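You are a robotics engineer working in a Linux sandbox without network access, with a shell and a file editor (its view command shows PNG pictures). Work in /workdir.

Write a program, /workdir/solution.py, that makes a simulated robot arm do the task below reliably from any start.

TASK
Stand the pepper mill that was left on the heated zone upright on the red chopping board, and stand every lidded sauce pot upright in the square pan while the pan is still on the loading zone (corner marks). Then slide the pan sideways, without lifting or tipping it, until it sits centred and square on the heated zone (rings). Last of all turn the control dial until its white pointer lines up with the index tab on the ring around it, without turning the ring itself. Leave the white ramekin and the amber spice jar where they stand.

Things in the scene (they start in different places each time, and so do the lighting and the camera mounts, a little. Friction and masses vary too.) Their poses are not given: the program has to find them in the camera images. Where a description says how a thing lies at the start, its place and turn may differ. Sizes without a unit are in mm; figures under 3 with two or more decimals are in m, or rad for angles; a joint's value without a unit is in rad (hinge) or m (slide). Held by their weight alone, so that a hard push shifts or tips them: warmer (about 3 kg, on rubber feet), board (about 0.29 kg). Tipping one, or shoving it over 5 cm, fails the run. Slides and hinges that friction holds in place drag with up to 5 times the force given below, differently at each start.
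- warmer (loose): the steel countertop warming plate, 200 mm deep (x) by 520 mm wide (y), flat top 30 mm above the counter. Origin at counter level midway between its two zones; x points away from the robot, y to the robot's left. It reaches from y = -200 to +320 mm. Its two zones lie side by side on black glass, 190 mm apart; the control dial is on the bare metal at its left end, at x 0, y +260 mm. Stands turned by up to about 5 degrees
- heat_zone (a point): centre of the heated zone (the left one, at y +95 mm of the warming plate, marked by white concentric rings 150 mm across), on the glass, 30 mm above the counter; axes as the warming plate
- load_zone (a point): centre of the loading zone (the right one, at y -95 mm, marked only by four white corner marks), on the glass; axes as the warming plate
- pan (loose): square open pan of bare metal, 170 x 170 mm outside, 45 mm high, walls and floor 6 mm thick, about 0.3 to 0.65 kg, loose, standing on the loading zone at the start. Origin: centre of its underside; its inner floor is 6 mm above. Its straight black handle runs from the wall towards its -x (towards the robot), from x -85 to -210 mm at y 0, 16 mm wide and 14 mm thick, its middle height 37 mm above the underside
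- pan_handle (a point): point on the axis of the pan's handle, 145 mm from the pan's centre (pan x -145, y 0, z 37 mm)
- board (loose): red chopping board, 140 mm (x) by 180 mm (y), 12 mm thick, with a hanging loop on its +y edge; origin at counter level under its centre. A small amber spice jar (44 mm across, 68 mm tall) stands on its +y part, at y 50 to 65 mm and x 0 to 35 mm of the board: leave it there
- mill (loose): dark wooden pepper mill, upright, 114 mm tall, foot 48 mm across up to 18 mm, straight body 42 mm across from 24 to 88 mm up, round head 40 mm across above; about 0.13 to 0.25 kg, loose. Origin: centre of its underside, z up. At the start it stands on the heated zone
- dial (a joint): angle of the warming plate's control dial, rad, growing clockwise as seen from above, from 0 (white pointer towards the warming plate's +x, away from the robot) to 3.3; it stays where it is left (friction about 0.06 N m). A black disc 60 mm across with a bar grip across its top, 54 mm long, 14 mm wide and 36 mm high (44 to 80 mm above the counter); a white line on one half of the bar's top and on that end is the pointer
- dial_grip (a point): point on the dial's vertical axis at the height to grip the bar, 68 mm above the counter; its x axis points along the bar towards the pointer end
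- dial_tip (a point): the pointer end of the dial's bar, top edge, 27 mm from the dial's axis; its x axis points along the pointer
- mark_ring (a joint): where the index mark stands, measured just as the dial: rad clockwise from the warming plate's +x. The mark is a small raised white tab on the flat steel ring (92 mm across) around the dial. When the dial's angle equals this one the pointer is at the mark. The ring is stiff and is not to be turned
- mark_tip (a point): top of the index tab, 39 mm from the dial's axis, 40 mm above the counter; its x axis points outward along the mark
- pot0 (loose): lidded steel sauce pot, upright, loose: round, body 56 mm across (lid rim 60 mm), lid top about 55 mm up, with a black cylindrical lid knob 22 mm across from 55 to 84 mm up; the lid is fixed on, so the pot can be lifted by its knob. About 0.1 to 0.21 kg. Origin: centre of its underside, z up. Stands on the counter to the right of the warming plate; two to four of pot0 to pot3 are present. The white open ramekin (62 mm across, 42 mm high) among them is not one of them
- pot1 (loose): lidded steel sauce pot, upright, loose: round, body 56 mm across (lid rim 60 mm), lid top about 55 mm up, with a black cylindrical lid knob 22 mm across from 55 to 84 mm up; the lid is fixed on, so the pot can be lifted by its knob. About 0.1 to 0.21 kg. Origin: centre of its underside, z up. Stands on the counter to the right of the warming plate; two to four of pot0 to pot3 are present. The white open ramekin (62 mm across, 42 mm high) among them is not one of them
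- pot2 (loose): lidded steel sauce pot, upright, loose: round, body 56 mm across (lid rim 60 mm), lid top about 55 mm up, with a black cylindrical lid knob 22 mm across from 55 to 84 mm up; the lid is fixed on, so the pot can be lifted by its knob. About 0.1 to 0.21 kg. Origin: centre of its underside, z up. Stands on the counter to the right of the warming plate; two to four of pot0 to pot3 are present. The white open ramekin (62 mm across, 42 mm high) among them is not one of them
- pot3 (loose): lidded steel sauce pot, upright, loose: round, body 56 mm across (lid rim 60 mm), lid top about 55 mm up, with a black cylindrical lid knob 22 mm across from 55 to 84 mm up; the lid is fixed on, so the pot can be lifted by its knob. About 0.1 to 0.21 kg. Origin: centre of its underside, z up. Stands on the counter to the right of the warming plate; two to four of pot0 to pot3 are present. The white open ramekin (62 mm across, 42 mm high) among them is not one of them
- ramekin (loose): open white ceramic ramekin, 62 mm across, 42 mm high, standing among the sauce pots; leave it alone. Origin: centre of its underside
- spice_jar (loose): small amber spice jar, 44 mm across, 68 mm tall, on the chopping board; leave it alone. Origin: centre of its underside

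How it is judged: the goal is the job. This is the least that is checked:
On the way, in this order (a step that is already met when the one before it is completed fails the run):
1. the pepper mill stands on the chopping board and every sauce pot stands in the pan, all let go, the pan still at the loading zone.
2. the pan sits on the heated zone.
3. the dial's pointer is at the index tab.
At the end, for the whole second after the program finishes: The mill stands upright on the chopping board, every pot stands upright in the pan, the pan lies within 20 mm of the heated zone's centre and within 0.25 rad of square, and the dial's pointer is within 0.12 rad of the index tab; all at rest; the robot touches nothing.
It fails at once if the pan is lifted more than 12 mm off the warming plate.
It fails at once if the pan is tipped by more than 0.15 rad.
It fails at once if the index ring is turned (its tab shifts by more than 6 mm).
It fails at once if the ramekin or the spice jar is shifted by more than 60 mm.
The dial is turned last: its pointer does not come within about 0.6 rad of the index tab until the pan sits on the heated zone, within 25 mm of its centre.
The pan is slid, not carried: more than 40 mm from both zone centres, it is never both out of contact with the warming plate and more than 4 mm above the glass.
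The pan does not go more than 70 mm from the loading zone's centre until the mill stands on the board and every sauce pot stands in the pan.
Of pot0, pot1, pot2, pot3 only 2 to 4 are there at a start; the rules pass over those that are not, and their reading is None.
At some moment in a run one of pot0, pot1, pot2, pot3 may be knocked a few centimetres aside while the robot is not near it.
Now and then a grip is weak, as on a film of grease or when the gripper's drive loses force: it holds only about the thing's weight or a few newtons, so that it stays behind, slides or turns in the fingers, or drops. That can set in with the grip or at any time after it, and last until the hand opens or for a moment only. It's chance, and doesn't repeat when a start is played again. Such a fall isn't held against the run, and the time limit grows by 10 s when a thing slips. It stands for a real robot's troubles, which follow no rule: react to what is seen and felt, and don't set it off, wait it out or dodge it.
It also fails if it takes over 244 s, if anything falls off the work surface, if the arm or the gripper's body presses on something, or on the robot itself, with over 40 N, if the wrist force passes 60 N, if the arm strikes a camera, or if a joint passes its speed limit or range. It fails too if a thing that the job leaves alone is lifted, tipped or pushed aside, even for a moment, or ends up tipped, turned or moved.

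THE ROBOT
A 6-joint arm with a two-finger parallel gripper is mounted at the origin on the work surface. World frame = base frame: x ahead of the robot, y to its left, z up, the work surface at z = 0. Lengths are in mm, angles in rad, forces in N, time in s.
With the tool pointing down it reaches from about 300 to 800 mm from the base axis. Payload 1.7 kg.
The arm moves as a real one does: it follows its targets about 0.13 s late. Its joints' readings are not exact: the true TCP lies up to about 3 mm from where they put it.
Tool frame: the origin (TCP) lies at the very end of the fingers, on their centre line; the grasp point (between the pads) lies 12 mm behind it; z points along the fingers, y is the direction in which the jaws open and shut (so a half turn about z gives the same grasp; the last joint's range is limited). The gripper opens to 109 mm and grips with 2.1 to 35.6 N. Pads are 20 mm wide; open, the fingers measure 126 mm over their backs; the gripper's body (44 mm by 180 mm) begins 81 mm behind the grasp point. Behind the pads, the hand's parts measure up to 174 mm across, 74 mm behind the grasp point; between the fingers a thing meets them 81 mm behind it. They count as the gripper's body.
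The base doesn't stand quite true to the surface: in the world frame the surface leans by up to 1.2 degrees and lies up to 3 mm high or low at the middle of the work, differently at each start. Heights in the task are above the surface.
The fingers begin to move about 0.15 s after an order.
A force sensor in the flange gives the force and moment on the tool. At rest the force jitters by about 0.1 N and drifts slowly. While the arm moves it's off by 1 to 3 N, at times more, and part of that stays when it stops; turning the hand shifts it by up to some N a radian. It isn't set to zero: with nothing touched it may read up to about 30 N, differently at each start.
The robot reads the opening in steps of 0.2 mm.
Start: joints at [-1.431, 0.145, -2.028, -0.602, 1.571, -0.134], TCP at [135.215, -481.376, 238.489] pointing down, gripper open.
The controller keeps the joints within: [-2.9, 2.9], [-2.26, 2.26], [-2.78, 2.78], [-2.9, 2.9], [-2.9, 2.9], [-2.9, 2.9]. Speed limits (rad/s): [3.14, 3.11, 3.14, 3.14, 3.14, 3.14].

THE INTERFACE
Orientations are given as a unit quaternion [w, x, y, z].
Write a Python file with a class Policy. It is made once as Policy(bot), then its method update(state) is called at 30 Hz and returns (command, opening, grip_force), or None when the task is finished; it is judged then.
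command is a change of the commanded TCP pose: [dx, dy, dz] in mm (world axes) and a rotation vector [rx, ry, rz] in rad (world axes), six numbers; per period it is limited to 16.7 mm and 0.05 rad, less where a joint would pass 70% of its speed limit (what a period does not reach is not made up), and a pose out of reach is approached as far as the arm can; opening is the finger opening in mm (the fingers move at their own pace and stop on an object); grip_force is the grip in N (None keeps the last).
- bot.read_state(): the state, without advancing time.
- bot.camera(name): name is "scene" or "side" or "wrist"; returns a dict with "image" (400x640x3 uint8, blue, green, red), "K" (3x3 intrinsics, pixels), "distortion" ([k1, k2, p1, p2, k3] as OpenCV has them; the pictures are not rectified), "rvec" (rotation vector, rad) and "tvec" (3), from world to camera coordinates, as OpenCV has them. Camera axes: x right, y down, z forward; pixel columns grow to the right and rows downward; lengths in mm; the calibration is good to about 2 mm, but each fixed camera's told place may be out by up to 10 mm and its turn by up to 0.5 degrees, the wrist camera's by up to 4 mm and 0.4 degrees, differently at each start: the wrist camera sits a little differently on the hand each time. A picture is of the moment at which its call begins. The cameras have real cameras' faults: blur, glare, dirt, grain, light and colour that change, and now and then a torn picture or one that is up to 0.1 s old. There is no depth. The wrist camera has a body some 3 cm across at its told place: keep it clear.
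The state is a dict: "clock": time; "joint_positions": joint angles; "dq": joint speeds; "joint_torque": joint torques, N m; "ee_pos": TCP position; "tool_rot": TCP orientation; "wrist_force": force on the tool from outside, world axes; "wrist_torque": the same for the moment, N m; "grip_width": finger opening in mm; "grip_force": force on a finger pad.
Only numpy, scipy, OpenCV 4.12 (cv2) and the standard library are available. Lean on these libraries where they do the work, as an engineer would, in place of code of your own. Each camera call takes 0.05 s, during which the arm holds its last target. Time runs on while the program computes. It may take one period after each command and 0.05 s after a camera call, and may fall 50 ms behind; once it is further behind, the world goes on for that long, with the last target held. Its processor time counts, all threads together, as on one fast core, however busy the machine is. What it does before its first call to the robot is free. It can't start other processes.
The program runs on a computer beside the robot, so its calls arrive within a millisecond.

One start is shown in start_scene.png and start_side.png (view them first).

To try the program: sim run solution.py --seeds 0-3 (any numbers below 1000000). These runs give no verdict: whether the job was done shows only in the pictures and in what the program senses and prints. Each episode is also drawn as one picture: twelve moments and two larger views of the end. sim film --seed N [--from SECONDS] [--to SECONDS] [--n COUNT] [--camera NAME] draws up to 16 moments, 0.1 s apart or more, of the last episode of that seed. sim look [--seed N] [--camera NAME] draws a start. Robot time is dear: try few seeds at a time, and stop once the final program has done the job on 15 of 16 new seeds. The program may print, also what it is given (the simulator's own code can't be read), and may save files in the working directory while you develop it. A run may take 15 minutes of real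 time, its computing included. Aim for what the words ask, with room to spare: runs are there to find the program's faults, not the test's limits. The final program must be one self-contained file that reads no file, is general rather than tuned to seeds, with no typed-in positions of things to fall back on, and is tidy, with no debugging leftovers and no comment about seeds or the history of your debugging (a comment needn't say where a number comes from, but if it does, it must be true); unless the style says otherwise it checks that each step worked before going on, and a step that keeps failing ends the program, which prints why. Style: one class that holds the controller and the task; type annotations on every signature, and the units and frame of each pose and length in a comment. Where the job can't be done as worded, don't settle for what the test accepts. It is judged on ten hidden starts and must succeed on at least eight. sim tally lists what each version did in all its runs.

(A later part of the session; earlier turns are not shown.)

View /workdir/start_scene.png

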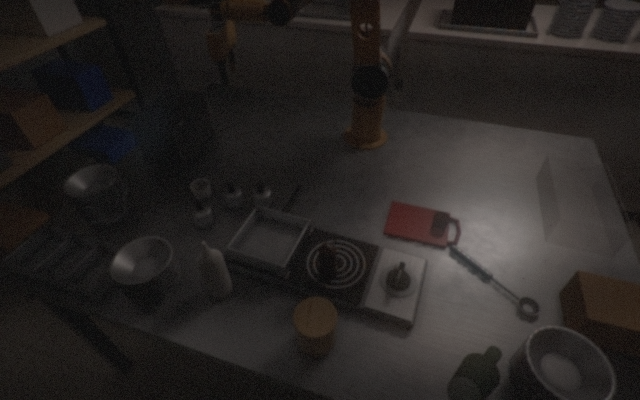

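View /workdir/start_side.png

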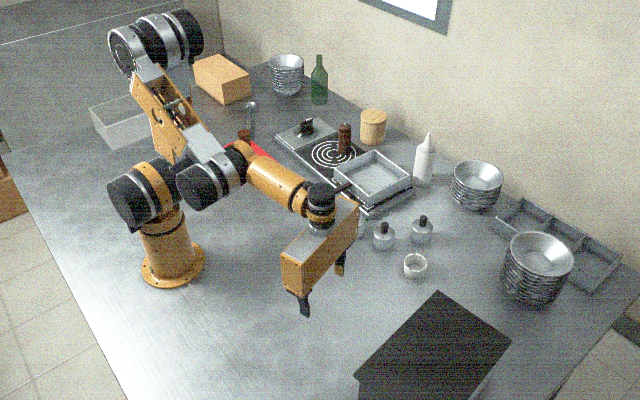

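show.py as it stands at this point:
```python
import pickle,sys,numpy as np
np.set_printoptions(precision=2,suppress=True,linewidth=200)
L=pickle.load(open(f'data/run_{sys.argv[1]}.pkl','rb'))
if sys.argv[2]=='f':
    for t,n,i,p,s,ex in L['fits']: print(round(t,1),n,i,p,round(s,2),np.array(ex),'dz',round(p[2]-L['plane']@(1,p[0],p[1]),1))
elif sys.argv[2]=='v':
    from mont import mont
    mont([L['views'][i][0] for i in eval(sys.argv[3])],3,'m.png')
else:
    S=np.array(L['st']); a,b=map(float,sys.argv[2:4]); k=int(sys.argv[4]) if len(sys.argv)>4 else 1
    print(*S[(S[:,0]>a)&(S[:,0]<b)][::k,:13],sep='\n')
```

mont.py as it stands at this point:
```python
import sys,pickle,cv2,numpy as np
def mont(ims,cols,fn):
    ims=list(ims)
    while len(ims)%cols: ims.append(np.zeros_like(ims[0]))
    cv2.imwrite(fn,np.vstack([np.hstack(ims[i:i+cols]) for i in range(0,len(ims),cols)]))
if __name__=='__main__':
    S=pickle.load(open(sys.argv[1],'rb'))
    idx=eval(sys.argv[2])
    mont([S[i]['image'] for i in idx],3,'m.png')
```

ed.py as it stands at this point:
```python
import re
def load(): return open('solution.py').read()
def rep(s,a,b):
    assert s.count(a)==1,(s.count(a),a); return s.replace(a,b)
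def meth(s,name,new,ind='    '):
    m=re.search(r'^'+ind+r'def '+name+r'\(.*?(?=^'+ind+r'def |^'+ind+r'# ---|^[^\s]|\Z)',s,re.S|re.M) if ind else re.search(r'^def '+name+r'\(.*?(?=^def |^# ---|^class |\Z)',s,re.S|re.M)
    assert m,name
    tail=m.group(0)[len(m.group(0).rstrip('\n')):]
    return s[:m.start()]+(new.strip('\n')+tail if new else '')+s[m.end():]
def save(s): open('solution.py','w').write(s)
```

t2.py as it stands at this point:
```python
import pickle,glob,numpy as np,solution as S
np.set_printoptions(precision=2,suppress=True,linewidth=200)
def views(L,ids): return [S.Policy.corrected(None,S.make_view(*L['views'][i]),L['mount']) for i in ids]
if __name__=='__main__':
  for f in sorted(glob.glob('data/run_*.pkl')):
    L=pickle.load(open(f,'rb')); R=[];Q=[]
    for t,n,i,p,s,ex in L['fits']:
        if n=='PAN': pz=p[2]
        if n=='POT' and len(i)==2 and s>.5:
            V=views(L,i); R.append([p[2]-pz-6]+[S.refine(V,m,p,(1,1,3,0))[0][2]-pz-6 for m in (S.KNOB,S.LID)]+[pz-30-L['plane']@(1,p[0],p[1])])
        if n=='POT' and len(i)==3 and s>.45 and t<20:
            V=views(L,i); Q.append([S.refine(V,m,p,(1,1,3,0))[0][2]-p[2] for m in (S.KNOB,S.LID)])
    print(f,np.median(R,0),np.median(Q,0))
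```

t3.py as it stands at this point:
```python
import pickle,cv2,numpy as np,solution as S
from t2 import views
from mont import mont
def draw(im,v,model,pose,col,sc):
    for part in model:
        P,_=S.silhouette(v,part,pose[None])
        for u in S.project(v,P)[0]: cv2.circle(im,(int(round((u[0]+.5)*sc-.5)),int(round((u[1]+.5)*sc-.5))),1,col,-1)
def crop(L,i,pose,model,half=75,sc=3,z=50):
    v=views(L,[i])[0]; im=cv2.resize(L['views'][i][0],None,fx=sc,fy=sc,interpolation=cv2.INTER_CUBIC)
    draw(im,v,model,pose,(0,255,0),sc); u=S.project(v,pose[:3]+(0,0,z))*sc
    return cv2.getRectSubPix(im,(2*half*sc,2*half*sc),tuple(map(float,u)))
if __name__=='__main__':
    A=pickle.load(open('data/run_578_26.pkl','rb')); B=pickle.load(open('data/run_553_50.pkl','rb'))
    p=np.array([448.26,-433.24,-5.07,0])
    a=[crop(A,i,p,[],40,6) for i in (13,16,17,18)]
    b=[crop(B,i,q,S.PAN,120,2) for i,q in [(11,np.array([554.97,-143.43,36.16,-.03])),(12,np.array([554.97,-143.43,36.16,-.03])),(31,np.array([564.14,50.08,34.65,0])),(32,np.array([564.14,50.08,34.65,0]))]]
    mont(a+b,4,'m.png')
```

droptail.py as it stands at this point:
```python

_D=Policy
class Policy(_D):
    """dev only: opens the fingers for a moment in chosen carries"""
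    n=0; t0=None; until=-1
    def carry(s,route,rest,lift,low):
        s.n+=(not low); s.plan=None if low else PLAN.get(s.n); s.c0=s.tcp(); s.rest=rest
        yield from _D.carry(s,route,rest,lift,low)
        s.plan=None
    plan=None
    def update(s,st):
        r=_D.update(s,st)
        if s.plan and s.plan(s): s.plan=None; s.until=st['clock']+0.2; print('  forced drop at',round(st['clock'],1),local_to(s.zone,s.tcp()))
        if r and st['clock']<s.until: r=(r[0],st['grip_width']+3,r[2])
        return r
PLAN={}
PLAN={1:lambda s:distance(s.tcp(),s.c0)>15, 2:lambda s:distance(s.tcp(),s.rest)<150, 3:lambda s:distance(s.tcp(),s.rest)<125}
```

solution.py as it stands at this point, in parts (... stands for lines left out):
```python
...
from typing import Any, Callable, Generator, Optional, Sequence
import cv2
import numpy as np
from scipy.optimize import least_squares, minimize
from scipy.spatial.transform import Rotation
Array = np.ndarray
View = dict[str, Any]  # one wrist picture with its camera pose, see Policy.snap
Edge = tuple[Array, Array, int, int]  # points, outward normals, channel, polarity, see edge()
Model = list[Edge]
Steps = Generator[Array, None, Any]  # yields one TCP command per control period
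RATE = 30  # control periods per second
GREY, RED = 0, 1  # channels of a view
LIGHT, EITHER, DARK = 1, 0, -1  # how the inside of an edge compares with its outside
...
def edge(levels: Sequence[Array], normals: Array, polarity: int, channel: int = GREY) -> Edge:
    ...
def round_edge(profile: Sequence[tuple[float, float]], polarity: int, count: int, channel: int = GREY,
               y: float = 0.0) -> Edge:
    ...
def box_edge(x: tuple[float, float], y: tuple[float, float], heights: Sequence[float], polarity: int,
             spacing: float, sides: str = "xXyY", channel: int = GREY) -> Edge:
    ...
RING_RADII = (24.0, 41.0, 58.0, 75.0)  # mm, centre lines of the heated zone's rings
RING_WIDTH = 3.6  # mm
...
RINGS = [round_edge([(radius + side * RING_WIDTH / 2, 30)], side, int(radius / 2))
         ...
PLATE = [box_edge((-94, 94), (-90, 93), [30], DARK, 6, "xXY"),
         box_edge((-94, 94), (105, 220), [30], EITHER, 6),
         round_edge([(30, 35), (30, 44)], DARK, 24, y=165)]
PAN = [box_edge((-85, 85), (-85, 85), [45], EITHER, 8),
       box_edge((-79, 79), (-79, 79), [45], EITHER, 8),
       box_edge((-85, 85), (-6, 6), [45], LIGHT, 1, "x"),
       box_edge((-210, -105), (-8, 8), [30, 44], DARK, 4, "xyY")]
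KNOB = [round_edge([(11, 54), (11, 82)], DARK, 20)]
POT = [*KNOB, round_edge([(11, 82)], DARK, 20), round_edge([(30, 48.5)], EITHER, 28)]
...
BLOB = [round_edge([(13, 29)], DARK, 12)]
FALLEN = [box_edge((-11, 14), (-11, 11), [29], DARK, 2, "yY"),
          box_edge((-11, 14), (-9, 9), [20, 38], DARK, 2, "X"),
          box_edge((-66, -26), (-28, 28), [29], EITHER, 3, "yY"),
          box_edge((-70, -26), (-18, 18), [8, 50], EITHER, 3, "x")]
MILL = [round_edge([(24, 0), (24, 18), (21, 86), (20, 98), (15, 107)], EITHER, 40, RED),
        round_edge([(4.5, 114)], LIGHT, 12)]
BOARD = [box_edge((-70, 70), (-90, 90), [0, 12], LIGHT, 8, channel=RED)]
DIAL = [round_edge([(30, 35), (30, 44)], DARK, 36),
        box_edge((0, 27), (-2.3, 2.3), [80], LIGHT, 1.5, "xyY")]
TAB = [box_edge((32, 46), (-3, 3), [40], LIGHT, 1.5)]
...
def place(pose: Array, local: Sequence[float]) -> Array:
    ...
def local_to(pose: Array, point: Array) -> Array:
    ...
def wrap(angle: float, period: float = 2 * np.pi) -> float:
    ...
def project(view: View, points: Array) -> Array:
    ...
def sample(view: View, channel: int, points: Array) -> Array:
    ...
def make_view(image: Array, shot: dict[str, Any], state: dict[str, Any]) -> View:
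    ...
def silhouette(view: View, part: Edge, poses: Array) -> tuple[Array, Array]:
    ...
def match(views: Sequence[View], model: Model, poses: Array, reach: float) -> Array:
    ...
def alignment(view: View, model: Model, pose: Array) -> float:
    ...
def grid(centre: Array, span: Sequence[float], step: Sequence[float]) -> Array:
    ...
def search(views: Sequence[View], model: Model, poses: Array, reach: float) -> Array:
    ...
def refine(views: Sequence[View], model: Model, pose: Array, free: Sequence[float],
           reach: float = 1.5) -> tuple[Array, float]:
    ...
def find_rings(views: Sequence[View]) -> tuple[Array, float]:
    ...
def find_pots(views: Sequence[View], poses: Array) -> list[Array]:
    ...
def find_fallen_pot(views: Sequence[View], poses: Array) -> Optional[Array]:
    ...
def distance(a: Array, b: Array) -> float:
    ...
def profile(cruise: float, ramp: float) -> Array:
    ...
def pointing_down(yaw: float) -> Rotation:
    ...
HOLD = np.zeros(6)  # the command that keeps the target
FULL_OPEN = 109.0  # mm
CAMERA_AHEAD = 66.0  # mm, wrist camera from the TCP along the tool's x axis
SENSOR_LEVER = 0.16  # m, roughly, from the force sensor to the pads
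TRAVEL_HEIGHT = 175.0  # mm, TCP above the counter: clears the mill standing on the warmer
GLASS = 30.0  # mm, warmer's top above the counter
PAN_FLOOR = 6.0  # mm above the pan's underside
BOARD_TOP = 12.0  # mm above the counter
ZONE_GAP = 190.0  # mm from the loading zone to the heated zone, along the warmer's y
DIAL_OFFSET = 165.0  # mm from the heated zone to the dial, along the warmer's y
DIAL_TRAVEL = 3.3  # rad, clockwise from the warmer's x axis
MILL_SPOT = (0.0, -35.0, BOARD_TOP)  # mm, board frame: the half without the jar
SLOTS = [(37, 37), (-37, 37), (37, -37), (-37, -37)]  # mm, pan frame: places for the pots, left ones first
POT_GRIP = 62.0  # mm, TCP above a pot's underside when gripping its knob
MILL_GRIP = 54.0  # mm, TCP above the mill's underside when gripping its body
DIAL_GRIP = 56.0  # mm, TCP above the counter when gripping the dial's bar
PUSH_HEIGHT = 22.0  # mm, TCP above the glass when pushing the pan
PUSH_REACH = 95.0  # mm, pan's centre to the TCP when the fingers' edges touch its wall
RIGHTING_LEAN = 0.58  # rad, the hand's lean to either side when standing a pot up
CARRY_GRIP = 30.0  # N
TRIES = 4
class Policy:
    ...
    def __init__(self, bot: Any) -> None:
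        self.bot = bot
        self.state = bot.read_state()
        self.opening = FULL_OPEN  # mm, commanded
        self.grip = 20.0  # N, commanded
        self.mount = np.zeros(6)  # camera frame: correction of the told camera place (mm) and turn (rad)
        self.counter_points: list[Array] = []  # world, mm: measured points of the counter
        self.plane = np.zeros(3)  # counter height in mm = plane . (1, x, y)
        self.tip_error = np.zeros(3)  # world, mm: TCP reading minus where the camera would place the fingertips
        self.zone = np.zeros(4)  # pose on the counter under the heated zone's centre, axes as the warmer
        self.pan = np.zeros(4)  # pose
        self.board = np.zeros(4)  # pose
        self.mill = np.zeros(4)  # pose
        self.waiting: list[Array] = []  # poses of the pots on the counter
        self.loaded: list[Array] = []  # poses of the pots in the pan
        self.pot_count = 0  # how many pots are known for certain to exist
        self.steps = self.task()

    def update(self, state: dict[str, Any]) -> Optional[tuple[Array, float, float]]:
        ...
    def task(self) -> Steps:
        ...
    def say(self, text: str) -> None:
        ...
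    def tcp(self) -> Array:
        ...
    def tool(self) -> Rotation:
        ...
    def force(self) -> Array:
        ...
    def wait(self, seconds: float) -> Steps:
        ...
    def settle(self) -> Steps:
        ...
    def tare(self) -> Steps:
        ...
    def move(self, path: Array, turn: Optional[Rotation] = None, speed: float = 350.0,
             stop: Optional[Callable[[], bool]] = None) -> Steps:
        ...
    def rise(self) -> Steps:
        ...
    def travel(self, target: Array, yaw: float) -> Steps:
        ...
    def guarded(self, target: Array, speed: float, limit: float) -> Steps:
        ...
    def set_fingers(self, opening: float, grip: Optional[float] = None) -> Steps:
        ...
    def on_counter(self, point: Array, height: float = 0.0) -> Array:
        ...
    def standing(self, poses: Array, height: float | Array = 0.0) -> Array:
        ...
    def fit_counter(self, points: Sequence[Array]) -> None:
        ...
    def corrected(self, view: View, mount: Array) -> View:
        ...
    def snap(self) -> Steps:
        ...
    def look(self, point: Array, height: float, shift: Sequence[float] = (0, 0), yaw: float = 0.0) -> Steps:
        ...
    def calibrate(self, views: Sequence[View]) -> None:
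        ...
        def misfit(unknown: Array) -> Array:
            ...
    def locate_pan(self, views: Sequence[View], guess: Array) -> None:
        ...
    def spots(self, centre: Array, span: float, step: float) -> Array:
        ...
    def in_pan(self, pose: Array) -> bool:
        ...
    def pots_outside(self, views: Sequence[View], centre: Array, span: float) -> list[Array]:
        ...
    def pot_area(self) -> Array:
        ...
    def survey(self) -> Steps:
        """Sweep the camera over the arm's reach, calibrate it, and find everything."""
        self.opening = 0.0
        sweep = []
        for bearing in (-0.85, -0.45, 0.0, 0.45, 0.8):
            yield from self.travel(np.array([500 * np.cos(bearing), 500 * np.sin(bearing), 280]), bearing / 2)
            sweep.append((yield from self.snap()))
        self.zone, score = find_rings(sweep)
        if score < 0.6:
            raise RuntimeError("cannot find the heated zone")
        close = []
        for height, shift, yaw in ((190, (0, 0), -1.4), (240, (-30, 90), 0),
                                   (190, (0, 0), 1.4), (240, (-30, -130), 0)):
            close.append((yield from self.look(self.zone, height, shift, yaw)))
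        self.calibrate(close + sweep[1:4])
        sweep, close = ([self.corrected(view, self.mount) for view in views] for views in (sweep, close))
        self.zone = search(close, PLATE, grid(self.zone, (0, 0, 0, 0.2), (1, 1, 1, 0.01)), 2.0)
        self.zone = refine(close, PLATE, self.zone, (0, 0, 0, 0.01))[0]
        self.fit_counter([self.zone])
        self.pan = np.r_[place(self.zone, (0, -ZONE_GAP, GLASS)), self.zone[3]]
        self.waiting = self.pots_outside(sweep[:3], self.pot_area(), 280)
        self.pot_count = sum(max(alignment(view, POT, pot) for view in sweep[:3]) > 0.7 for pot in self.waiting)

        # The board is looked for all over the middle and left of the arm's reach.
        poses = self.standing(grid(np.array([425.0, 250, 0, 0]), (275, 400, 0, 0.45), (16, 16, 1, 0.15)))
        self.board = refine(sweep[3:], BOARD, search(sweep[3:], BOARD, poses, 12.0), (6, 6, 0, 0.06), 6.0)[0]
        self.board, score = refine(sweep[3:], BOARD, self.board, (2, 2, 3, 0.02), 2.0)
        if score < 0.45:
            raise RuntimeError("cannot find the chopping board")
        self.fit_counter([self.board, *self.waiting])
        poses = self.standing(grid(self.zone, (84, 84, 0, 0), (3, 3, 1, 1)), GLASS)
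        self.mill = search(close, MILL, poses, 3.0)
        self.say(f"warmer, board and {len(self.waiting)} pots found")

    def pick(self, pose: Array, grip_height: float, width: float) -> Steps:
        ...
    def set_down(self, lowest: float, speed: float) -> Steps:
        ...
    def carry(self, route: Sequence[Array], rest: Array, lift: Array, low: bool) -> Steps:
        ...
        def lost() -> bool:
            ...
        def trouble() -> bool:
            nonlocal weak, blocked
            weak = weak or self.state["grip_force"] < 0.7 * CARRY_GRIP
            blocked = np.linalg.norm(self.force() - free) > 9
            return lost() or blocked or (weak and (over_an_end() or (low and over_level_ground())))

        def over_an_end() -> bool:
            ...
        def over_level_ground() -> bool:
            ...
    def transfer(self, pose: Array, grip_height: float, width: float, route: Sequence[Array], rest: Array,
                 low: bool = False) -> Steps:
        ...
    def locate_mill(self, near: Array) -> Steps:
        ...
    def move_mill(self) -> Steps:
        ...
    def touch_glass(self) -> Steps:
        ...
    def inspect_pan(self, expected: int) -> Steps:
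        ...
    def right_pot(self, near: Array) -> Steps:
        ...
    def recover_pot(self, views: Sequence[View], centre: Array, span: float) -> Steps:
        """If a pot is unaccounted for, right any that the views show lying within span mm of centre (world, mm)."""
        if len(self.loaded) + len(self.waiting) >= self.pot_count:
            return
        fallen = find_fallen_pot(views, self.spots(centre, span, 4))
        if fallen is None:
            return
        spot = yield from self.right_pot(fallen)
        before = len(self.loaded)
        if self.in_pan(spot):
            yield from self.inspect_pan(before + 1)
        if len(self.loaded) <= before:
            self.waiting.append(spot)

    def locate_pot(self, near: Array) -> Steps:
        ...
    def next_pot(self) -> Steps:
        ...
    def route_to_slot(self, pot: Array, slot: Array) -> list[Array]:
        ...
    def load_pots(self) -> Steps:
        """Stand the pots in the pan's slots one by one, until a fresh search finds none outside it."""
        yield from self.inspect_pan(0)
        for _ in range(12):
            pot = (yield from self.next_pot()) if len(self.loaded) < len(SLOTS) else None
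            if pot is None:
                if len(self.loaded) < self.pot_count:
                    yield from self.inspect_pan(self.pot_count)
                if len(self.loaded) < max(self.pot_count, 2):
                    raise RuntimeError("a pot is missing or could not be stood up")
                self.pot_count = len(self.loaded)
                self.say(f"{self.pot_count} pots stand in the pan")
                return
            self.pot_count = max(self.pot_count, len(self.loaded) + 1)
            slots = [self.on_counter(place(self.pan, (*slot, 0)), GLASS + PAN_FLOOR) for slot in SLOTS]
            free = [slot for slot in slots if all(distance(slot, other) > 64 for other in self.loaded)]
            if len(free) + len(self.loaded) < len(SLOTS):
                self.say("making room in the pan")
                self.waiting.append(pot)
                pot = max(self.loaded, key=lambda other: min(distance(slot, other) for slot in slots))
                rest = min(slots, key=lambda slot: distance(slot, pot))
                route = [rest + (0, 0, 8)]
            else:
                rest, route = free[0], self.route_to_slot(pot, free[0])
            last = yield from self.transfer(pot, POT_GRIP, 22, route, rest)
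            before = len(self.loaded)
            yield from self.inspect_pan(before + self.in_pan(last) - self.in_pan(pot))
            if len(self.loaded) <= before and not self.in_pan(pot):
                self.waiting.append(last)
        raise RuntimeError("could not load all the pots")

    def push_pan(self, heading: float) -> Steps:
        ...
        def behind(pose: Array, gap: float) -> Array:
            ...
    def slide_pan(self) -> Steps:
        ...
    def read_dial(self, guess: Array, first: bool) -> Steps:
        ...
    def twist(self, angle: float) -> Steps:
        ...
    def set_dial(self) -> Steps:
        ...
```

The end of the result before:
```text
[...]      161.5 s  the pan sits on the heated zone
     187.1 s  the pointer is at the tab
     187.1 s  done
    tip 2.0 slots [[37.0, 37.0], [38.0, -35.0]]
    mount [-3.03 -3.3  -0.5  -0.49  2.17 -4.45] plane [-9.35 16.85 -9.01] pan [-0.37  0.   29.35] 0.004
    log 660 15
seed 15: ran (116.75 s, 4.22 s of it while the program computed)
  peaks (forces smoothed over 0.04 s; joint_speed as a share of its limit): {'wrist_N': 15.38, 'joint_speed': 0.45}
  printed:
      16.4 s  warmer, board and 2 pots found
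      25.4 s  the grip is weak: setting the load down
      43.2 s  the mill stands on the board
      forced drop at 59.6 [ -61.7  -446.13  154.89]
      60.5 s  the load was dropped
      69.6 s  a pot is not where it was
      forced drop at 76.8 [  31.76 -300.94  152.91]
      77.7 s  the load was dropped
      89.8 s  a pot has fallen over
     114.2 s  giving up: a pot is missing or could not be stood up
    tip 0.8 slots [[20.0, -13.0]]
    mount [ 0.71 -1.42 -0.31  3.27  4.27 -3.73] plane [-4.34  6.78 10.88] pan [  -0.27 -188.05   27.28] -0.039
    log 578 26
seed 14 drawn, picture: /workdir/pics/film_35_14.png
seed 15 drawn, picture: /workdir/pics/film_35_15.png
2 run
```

```bash
cd /workdir; python3 show.py 660_15 45.5 48.5 3; python3 show.py 578_26 f | grep FALLEN;  python3 show.py 578_26 92 104 8; sim film --seed 14 --from 77 --to 90 --n 8 --camera side; python3 - <<'E'
import pickle
from mont import mont
L=pickle.load(open('/workdir/data/run_578_26.pkl','rb')); A=pickle.load(open('/workdir/data/run_660_15.pkl','rb'))
i=[f for f in L['fits'] if f[1]=='FALLEN' and len(f[2])==2][-1][2][0]
j=[f for f in A['fits'] if f[1]=='FALLEN' and len(f[2])==2][-1][2][0]
mont([L['views'][k][0] for k in (i,i+2,-1)]+[A['views'][k][0] for k in (j,j+2,j+4)],3,'m.png')
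E
```

View /workdir/m.png

```text
[  45.53  456.31 -303.03  138.46    6.3     4.46   -2.08   -0.07    0.05   -0.14   45.92    0.     46.  ]
[  45.63  456.21 -302.94  138.35    6.32    4.16   -2.19   -0.07    0.06   -0.15   45.92    0.     46.  ]
[  45.73  456.43 -303.11  138.63    6.77    4.37   -1.84   -0.08    0.04   -0.15   45.92    0.     46.  ]
[  45.83  457.1  -303.69  136.78    6.53    5.03   -0.95   -0.09    0.04   -0.15   45.92    0.     46.  ]
[  45.93  456.61 -303.27  128.94    5.98    4.76   -1.94   -0.09    0.04   -0.15   45.92    0.     46.  ]
[  46.03  456.05 -302.79  120.12    6.13    4.65   -1.81   -0.08    0.05   -0.15   45.92    0.     46.  ]
[  46.13  455.97 -302.71  112.54    6.82    4.56   -1.28   -0.07    0.04   -0.17   45.92    0.     46.  ]
[  46.23  456.01 -302.76  105.54    6.67    4.39   -1.14   -0.08    0.05   -0.16   45.92    0.     46.  ]
[  46.33  456.03 -302.77   98.57    6.73    4.2    -2.23   -0.08    0.04   -0.14   45.92    0.     46.  ]
[  46.43  456.02 -302.77   91.52    6.31    3.49   -2.06   -0.07    0.03   -0.15   45.92    0.     46.  ]
[  46.53  455.99 -302.74   84.41    6.34    4.98   -2.63   -0.08    0.04   -0.14   45.92    0.     46.  ]
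[  46.63  455.96 -302.71   77.33    6.25    3.98   -2.52   -0.07    0.04   -0.15   45.92    0.     46.  ]
[  46.73  455.73 -302.78   70.33    6.57    4.63   -2.03   -0.09    0.04   -0.16   45.92    0.     46.  ]
[  46.83  455.03 -302.8    65.33    7.08    4.61   -2.48   -0.1     0.03   -0.15   45.92    0.     46.  ]
[  46.93  455.07 -303.23   64.8     6.62    4.43   -2.2    -0.09    0.03   -0.15   45.92    0.     46.  ]
[  47.03  455.12 -303.43   64.94    6.41    4.47   -2.42   -0.08    0.06   -0.15   45.92    0.      0.  ]
[  47.13  455.1  -303.49   64.95    6.49    4.47   -2.38   -0.06    0.04   -0.14   45.92    0.      0.  ]
[  47.23  455.08 -303.52   64.94    6.42    4.34   -2.34   -0.08    0.04   -0.15   38.53    0.      0.  ]
[  47.33  455.07 -303.54   64.95    6.48    4.43   -2.41   -0.08    0.03   -0.15   23.91    0.      0.  ]
[  47.43  455.08 -303.57   64.98    6.31    4.56   -1.22   -0.09    0.06   -0.15   21.33   29.97    0.  ]
[  47.53  455.07 -303.59   64.98    6.42    4.02   -1.29   -0.28    0.03   -0.16   21.5    25.25    0.  ]
[  47.63  455.07 -303.58   64.99    6.41    3.82   -1.34   -0.26    0.04   -0.14   21.5    23.11    0.  ]
[  47.73  455.03 -303.45   67.29    6.54    3.95   -5.24   -0.13    0.01   -0.15   21.5    23.08    0.  ]
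[  47.83  453.01 -301.71   76.35    6.02    4.16   -4.98   -0.08    0.04   -0.15   21.33   23.08    0.  ]
[  47.93  452.84 -301.57   94.81    6.03    4.2    -2.94   -0.09    0.04   -0.15   14.96    0.      0.  ]
[  48.03  455.67 -303.99  114.68    7.57    3.25    1.7    -0.17   -0.02   -0.14    1.89    0.      0.  ]
[  48.13  455.17 -303.57  112.06    6.68    3.91   -2.48   -0.11    0.03   -0.16    0.52    0.      0.  ]
[  48.23  453.99 -302.53  107.32    6.76    4.39   -2.15   -0.07    0.05   -0.16    0.52    0.      0.  ]
[  48.33  453.79 -302.37  106.35    6.59    4.35   -2.38   -0.08    0.05   -0.15    0.52    0.     46.  ]
[  48.43  453.92 -302.5   106.52    6.49    4.21   -2.23   -0.09    0.04   -0.16    0.52    0.     46.  ]
89.8 FALLEN [26, 27, 28] [ 604.72 -123.91   34.43    1.37] 0.64 [] dz 36.0
92.0 FALLEN [29, 30] [ 649.38 -100.42   35.      1.34] 0.49 [] dz 36.0
92.0 FALLEN [29, 30] [ 611.19 -181.68   33.82   -1.64] 0.46 [] dz 36.0
92.0 FALLEN [29, 30] [ 580.58 -178.58   33.57   -1.86] 0.44 [] dz 35.9
92.0 FALLEN [29, 30] [ 605.03 -122.67   34.52    1.37] 0.64 [] dz 36.1
[  92.21  538.69 -143.71  173.92   -5.8    -2.52    4.27    0.14   -0.27    0.04   45.92    0.     56.  ]
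[  92.47  541.14 -142.08  174.1    -6.27   -2.99    4.96    0.12   -0.24    0.03   55.21    0.     56.  ]
[  92.74  553.99 -130.03  174.09   -5.32   -2.48    4.05    0.09   -0.26   -0.02   56.07    0.     56.  ]
[  93.01  567.97 -116.89  174.17   -4.15   -1.48    3.13    0.04   -0.21   -0.06   56.07    0.     56.  ]
[  93.28  581.95 -103.83  174.32   -3.34   -1.98    4.31   -0.02   -0.19   -0.08   56.07    0.     56.  ]
[ 93.54 595.92 -90.77 174.43  -2.39  -1.31   3.67  -0.02  -0.16  -0.1   56.07   0.    56.  ]
[ 93.81 609.72 -77.88 174.53  -0.88  -2.66   4.04  -0.03  -0.11  -0.07  56.07   0.    56.  ]
[ 94.08 615.27 -72.34 174.33  -0.88  -2.73   3.77  -0.03  -0.08  -0.07  56.07   0.    56.  ]
[ 94.34 615.42 -71.64 174.4   -1.45  -3.05   4.33  -0.04  -0.1   -0.07  56.07   0.    56.  ]
[ 94.61 613.68 -73.28 166.46  -1.36  -2.95   4.89   0.03  -0.11  -0.05  56.07   0.    56.  ]
[ 94.88 615.69 -70.79 146.83  -0.96  -2.25   4.13   0.33  -0.15  -0.04  56.07   0.    56.  ]
[ 95.14 615.57 -69.51 137.12  -1.35  -2.87   2.24   0.4   -0.14  -0.07  56.07   0.    56.  ]
[ 95.41 615.78 -70.49 137.91  -0.95  -3.25   2.9    0.41  -0.13  -0.06  56.07   0.    56.  ]
[ 95.67 616.47 -71.13 137.62  -1.02  -2.98   3.1    0.4   -0.15  -0.05  56.07   0.    56.  ]
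[ 95.94 614.17 -79.43 124.62  -0.85  -3.14   2.92   0.39  -0.13  -0.05  56.07   0.    56.  ]
[ 96.21 612.47 -87.12 113.24  -1.1   -1.84   2.25   0.4   -0.14  -0.03  56.07   0.    56.  ]
[ 96.47 610.92 -94.43 102.03  -0.95  -3.23   3.24   0.39  -0.14  -0.03  56.07   0.    56.  ]
[  96.74  609.41 -101.73   90.88   -0.85   -2.56    3.27    0.39   -0.14   -0.05   56.07    0.     56.  ]
[  97.01  607.9  -109.02   79.71   -1.79   -2.06    3.26    0.38   -0.13   -0.05   56.07    0.     56.  ]
[  97.28  606.39 -116.32   68.56   -0.89   -2.14    2.76    0.39   -0.15   -0.05   56.07    0.     56.  ]
[  97.54  604.83 -123.52   57.45   -1.1    -2.73    3.13    0.4    -0.13   -0.06   56.07    0.     56.  ]
[  97.81  604.33 -125.53   54.25   -0.51   -2.48    3.09    0.38   -0.14   -0.04   56.07    0.      0.  ]
[  98.08  604.35 -125.53   54.26   -0.56   -2.52    3.06    0.39   -0.13   -0.05   43.86    0.      0.  ]
[  98.34  604.34 -125.53   54.26   -0.65   -2.45    3.06    0.39   -0.12   -0.05   21.84    8.      0.  ]
[  98.61  604.39 -125.51   54.49   -0.93   -2.74    1.1     0.52   -0.15   -0.06   21.84    8.      0.  ]
[  98.88  604.87 -125.55   70.13   -0.83   -2.87    1.28    0.62   -0.18   -0.06   21.84    8.      0.  ]
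[  99.14  604.14 -125.47   85.74   -0.68   -2.84    0.85    0.64   -0.19   -0.05   21.84    8.      0.  ]
[  99.41  602.8  -125.31  100.25   -1.65   -2.83    0.25    0.64   -0.19   -0.05   21.84    8.      0.  ]
[  99.67  604.65 -125.53  115.39   -0.98   -3.2     1.49    0.6    -0.2    -0.05   21.84    8.      0.  ]
[  99.94  604.46 -125.45  115.8    -1.12   -3.87    1.39    0.54   -0.17   -0.04   21.84    8.      0.  ]
[ 100.21  605.13 -125.74  115.04   -0.79   -1.53    1.43    0.46   -0.17   -0.06   21.84    8.      0.  ]
[ 100.47  604.34 -130.43  115.53    0.07   -2.26    2.24    0.27   -0.12   -0.05   21.84    8.      0.  ]
[ 100.74  604.56 -134.89  116.57   -0.14   -1.79    2.81   -0.     -0.08   -0.02   21.84    8.      0.  ]
[ 101.01  601.46 -138.1   114.62   -0.22   -2.44    3.01   -0.24   -0.06   -0.05   21.84    8.      0.  ]
[ 101.28  601.67 -142.63  118.64   -0.81   -1.62    3.65   -0.48   -0.     -0.06   21.84    8.      0.  ]
[ 101.54  600.58 -147.25  117.54   -0.82   -3.19    3.22   -0.63    0.03   -0.05   21.84    8.      0.  ]
[ 101.81  600.52 -145.81  116.04   -1.33   -2.35    4.27   -0.63    0.02   -0.06   21.84    8.      0.  ]
[ 102.08  600.09 -146.51  114.63   -1.     -2.54    4.23   -0.64    0.04   -0.06   21.84    8.      0.  ]
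[ 102.34  600.44 -146.9   110.92   -1.3    -2.78    4.34   -0.64    0.02   -0.07   21.84    8.      0.  ]
[ 102.61  600.88 -147.1   107.32   -1.02   -2.94    4.09   -0.62    0.04   -0.06   21.84    8.      0.  ]
[ 102.88  600.6  -146.81  103.05   -1.52   -3.01    8.     -0.28    0.13    0.02   21.84    8.      0.  ]
[ 103.14  601.   -147.43  102.84   -2.23   -2.53   11.57    0.24    0.12    0.04   21.84    8.01    0.  ]
[ 103.41  601.   -147.44  102.83   -2.15   -2.46   11.72    0.23    0.12    0.05   21.84    8.01    0.  ]
[ 103.67  601.01 -147.45  102.84   -2.35   -2.32   11.62    0.24    0.1     0.04   21.84    8.01    0.  ]
[ 103.94  600.88 -147.47  102.68   -0.86   -2.9     6.21   -0.51   -0.01   -0.07   29.24    0.     60.  ]
picture: /workdir/pics/part_1_14.png
```

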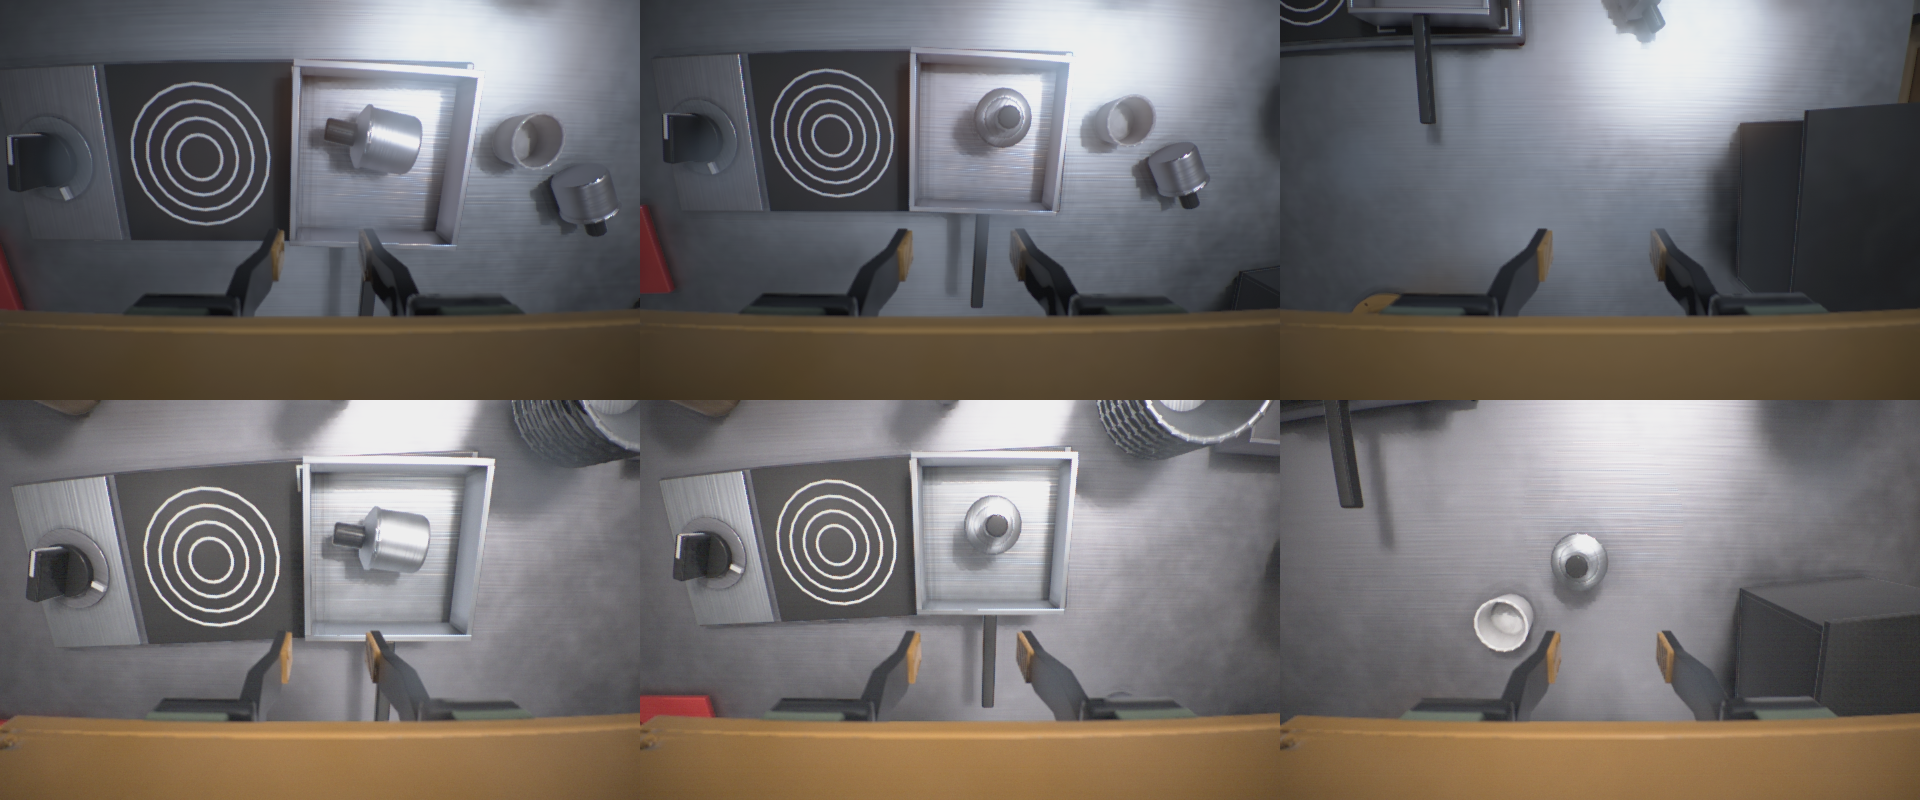

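```bash
cd /workdir; python3 - <<'E'
from ed import *
s=load()
s=rep(s,"< 0.7 * CARRY_GRIP","< 0.9 * CARRY_GRIP")
s=rep(s,"for view in sweep[:3]) > 0.7 for","for view in sweep[:3]) > 0.65 for")
s=rep(s,'''"""If a pot is unaccounted for, right any that the views show lying within span mm of centre (world, mm)."""
        if len(self.loaded) + len(self.waiting) >= self.pot_count:''','''"""If a pot may have fallen, right any that the views show lying within span mm of centre (world, mm)."""
        if not self.mislaid and len(self.loaded) + len(self.waiting) >= self.pot_count:''')
s=rep(s,"""        self.steps = self.task()""","""        self.mislaid = False  # whether a pot has been handled and did not end up standing in the pan
        self.steps = self.task()""")
s=rep(s,"""            if len(self.loaded) <= before and not self.in_pan(pot):
                self.waiting.append(last)
""","""            if len(self.loaded) < before + (not self.in_pan(pot)):
                self.mislaid = True
                self.waiting.append(last)
""")
save(s)
t=open('droptail.py').read()
t=t[:t.index('PLAN={}')]+"PLAN={1:lambda s:distance(s.tcp(),s.c0)>15}\n"
t=t.replace("        yield from _D.carry(","""        if not low and len(s.loaded)==1 and not hasattr(s,'did'):
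            s.did=1; d=(s.loaded[0][:3]-rest)*(.42,.42,0); route=[p+d for p in route]; rest=rest+d; print('  forced block')
        yield from _D.carry(""")
open('droptail.py','w').write(t)
E
cat solution.py devtail.py droptail.py > drop.py; sim run drop.py --seeds 14-15
```

```text
seed 14: ran (190.22 s, 5.46 s of it while the program computed)
  peaks (forces smoothed over 0.04 s; joint_speed as a share of its limit): {'wrist_N': 24.49, 'joint_speed': 0.68}
  printed:
      15.7 s  warmer, board and 2 pots found
      22.8 s  the grip is weak: setting the load down
      41.0 s  the mill stands on the board
      forced drop at 56.9 [-205.15 -311.02  165.74]
      57.8 s  the load was dropped
      65.8 s  a pot has fallen over
      85.4 s  a pot is not where it was
     103.3 s  a pot is not where it was
      forced block
     112.7 s  the way is blocked: taking the load back
     145.8 s  2 pots stand in the pan
     162.7 s  the pan sits on the heated zone
     188.9 s  the pointer is at the tab
     188.9 s  done
    tip 2.0 slots [[-37.0, 38.0], [40.0, 37.0]]
    mount [-3.03 -3.3  -0.5  -0.49  2.17 -4.45] plane [-9.35 16.85 -9.01] pan [-0.23  0.51 29.34] 0.005
    log 660 15
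seed 15: ran (103.46 s, 5.54 s of it while the program computed)
  peaks (forces smoothed over 0.04 s; joint_speed as a share of its limit): {'wrist_N': 16.87, 'joint_speed': 0.45}
  printed:
      16.4 s  warmer, board and 2 pots found
      32.1 s  the mill stands on the board
      forced drop at 48.5 [ -61.55 -446.36  154.87]
      49.3 s  the load was dropped
      58.3 s  a pot has fallen over
      68.3 s  a pot is not where it was
     101.2 s  giving up: a pot is missing or could not be stood up
    tip 0.8 slots [[37.0, 37.0]]
    mount [ 0.71 -1.42 -0.31  3.27  4.27 -3.73] plane [-4.34  6.78 10.88] pan [  -0.24 -187.97   27.28] -0.041
    log 578 26
seed 14 drawn, picture: /workdir/pics/film_37_14.png
seed 15 drawn, picture: /workdir/pics/film_37_15.png
2 run
```

```bash
cd /workdir; cat > t7.py <<'E'
import pickle,cv2,numpy as np,solution as S
from t2 import views
from t3 import crop
from mont import mont
np.set_printoptions(precision=2,suppress=True,linewidth=200)
L=pickle.load(open('data/run_578_26.pkl','rb'))
ims=[]
for t,n,i,p,s,e in L['fits']:
    if n=='FALLEN' and s>.4:
        print(round(t,1),i,p,round(s,2),[[round(S.alignment(v,[m],p),2) for m in S.FALLEN] for v in views(L,i)])
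        if len(ims)<8 and s>.5: ims+=[crop(L,k,p,S.FALLEN,60,4,30) for k in i]
mont(ims[:8],4,'m.png')
E
python3 t7.py
```

View /workdir/m.png

```text
58.3 [16, 17, 18] [ 503.79 -451.19   -5.9    -2.63] 0.57 [[0.62, 0.7, 0.94, 0.92], [0.7, 0.71, 0.93, 0.95], [0.35, 0.34, 0.89, 0.91]]
60.5 [19, 20] [ 549.62 -413.19   -5.03    0.4 ] 0.41 [[0.6, 0.86, 0.49, 0.35], [0.67, 0.55, 0.37, 0.06]]
60.5 [19, 20] [ 504.25 -451.92   -5.84   -2.6 ] 0.57 [[0.81, 0.88, 0.87, 0.94], [0.81, 0.91, 0.87, 0.9]]
88.8 [25, 26, 27] [ 503.87 -451.46   -5.79   -2.61] 0.52 [[0.64, 0.94, 0.09, 0.0], [0.1, 0.94, 0.0, 0.0], [0.59, 0.85, 0.29, 0.0]]
93.4 [28, 29, 30] [ 647.11 -225.93   33.51   -1.91] 0.41 [[0.63, 0.69, 0.28, -0.16], [0.0, 0.0, 0.0, 0.0], [0.0, 0.0, 0.0, 0.0]]
93.4 [28, 29, 30] [ 630.6  -257.39   27.07    0.12] 0.42 [[0.93, -0.54, 0.62, -0.68], [0.0, 0.0, 0.79, -0.61], [0.0, 0.0, 0.0, 0.0]]
93.4 [28, 29, 30] [ 671.98 -679.87   -7.22    0.4 ] 0.46 [[0.81, -0.05, 0.13, 0.09], [0.0, 0.0, -0.02, 0.95], [0.0, 0.0, 0.0, 0.0]]
```

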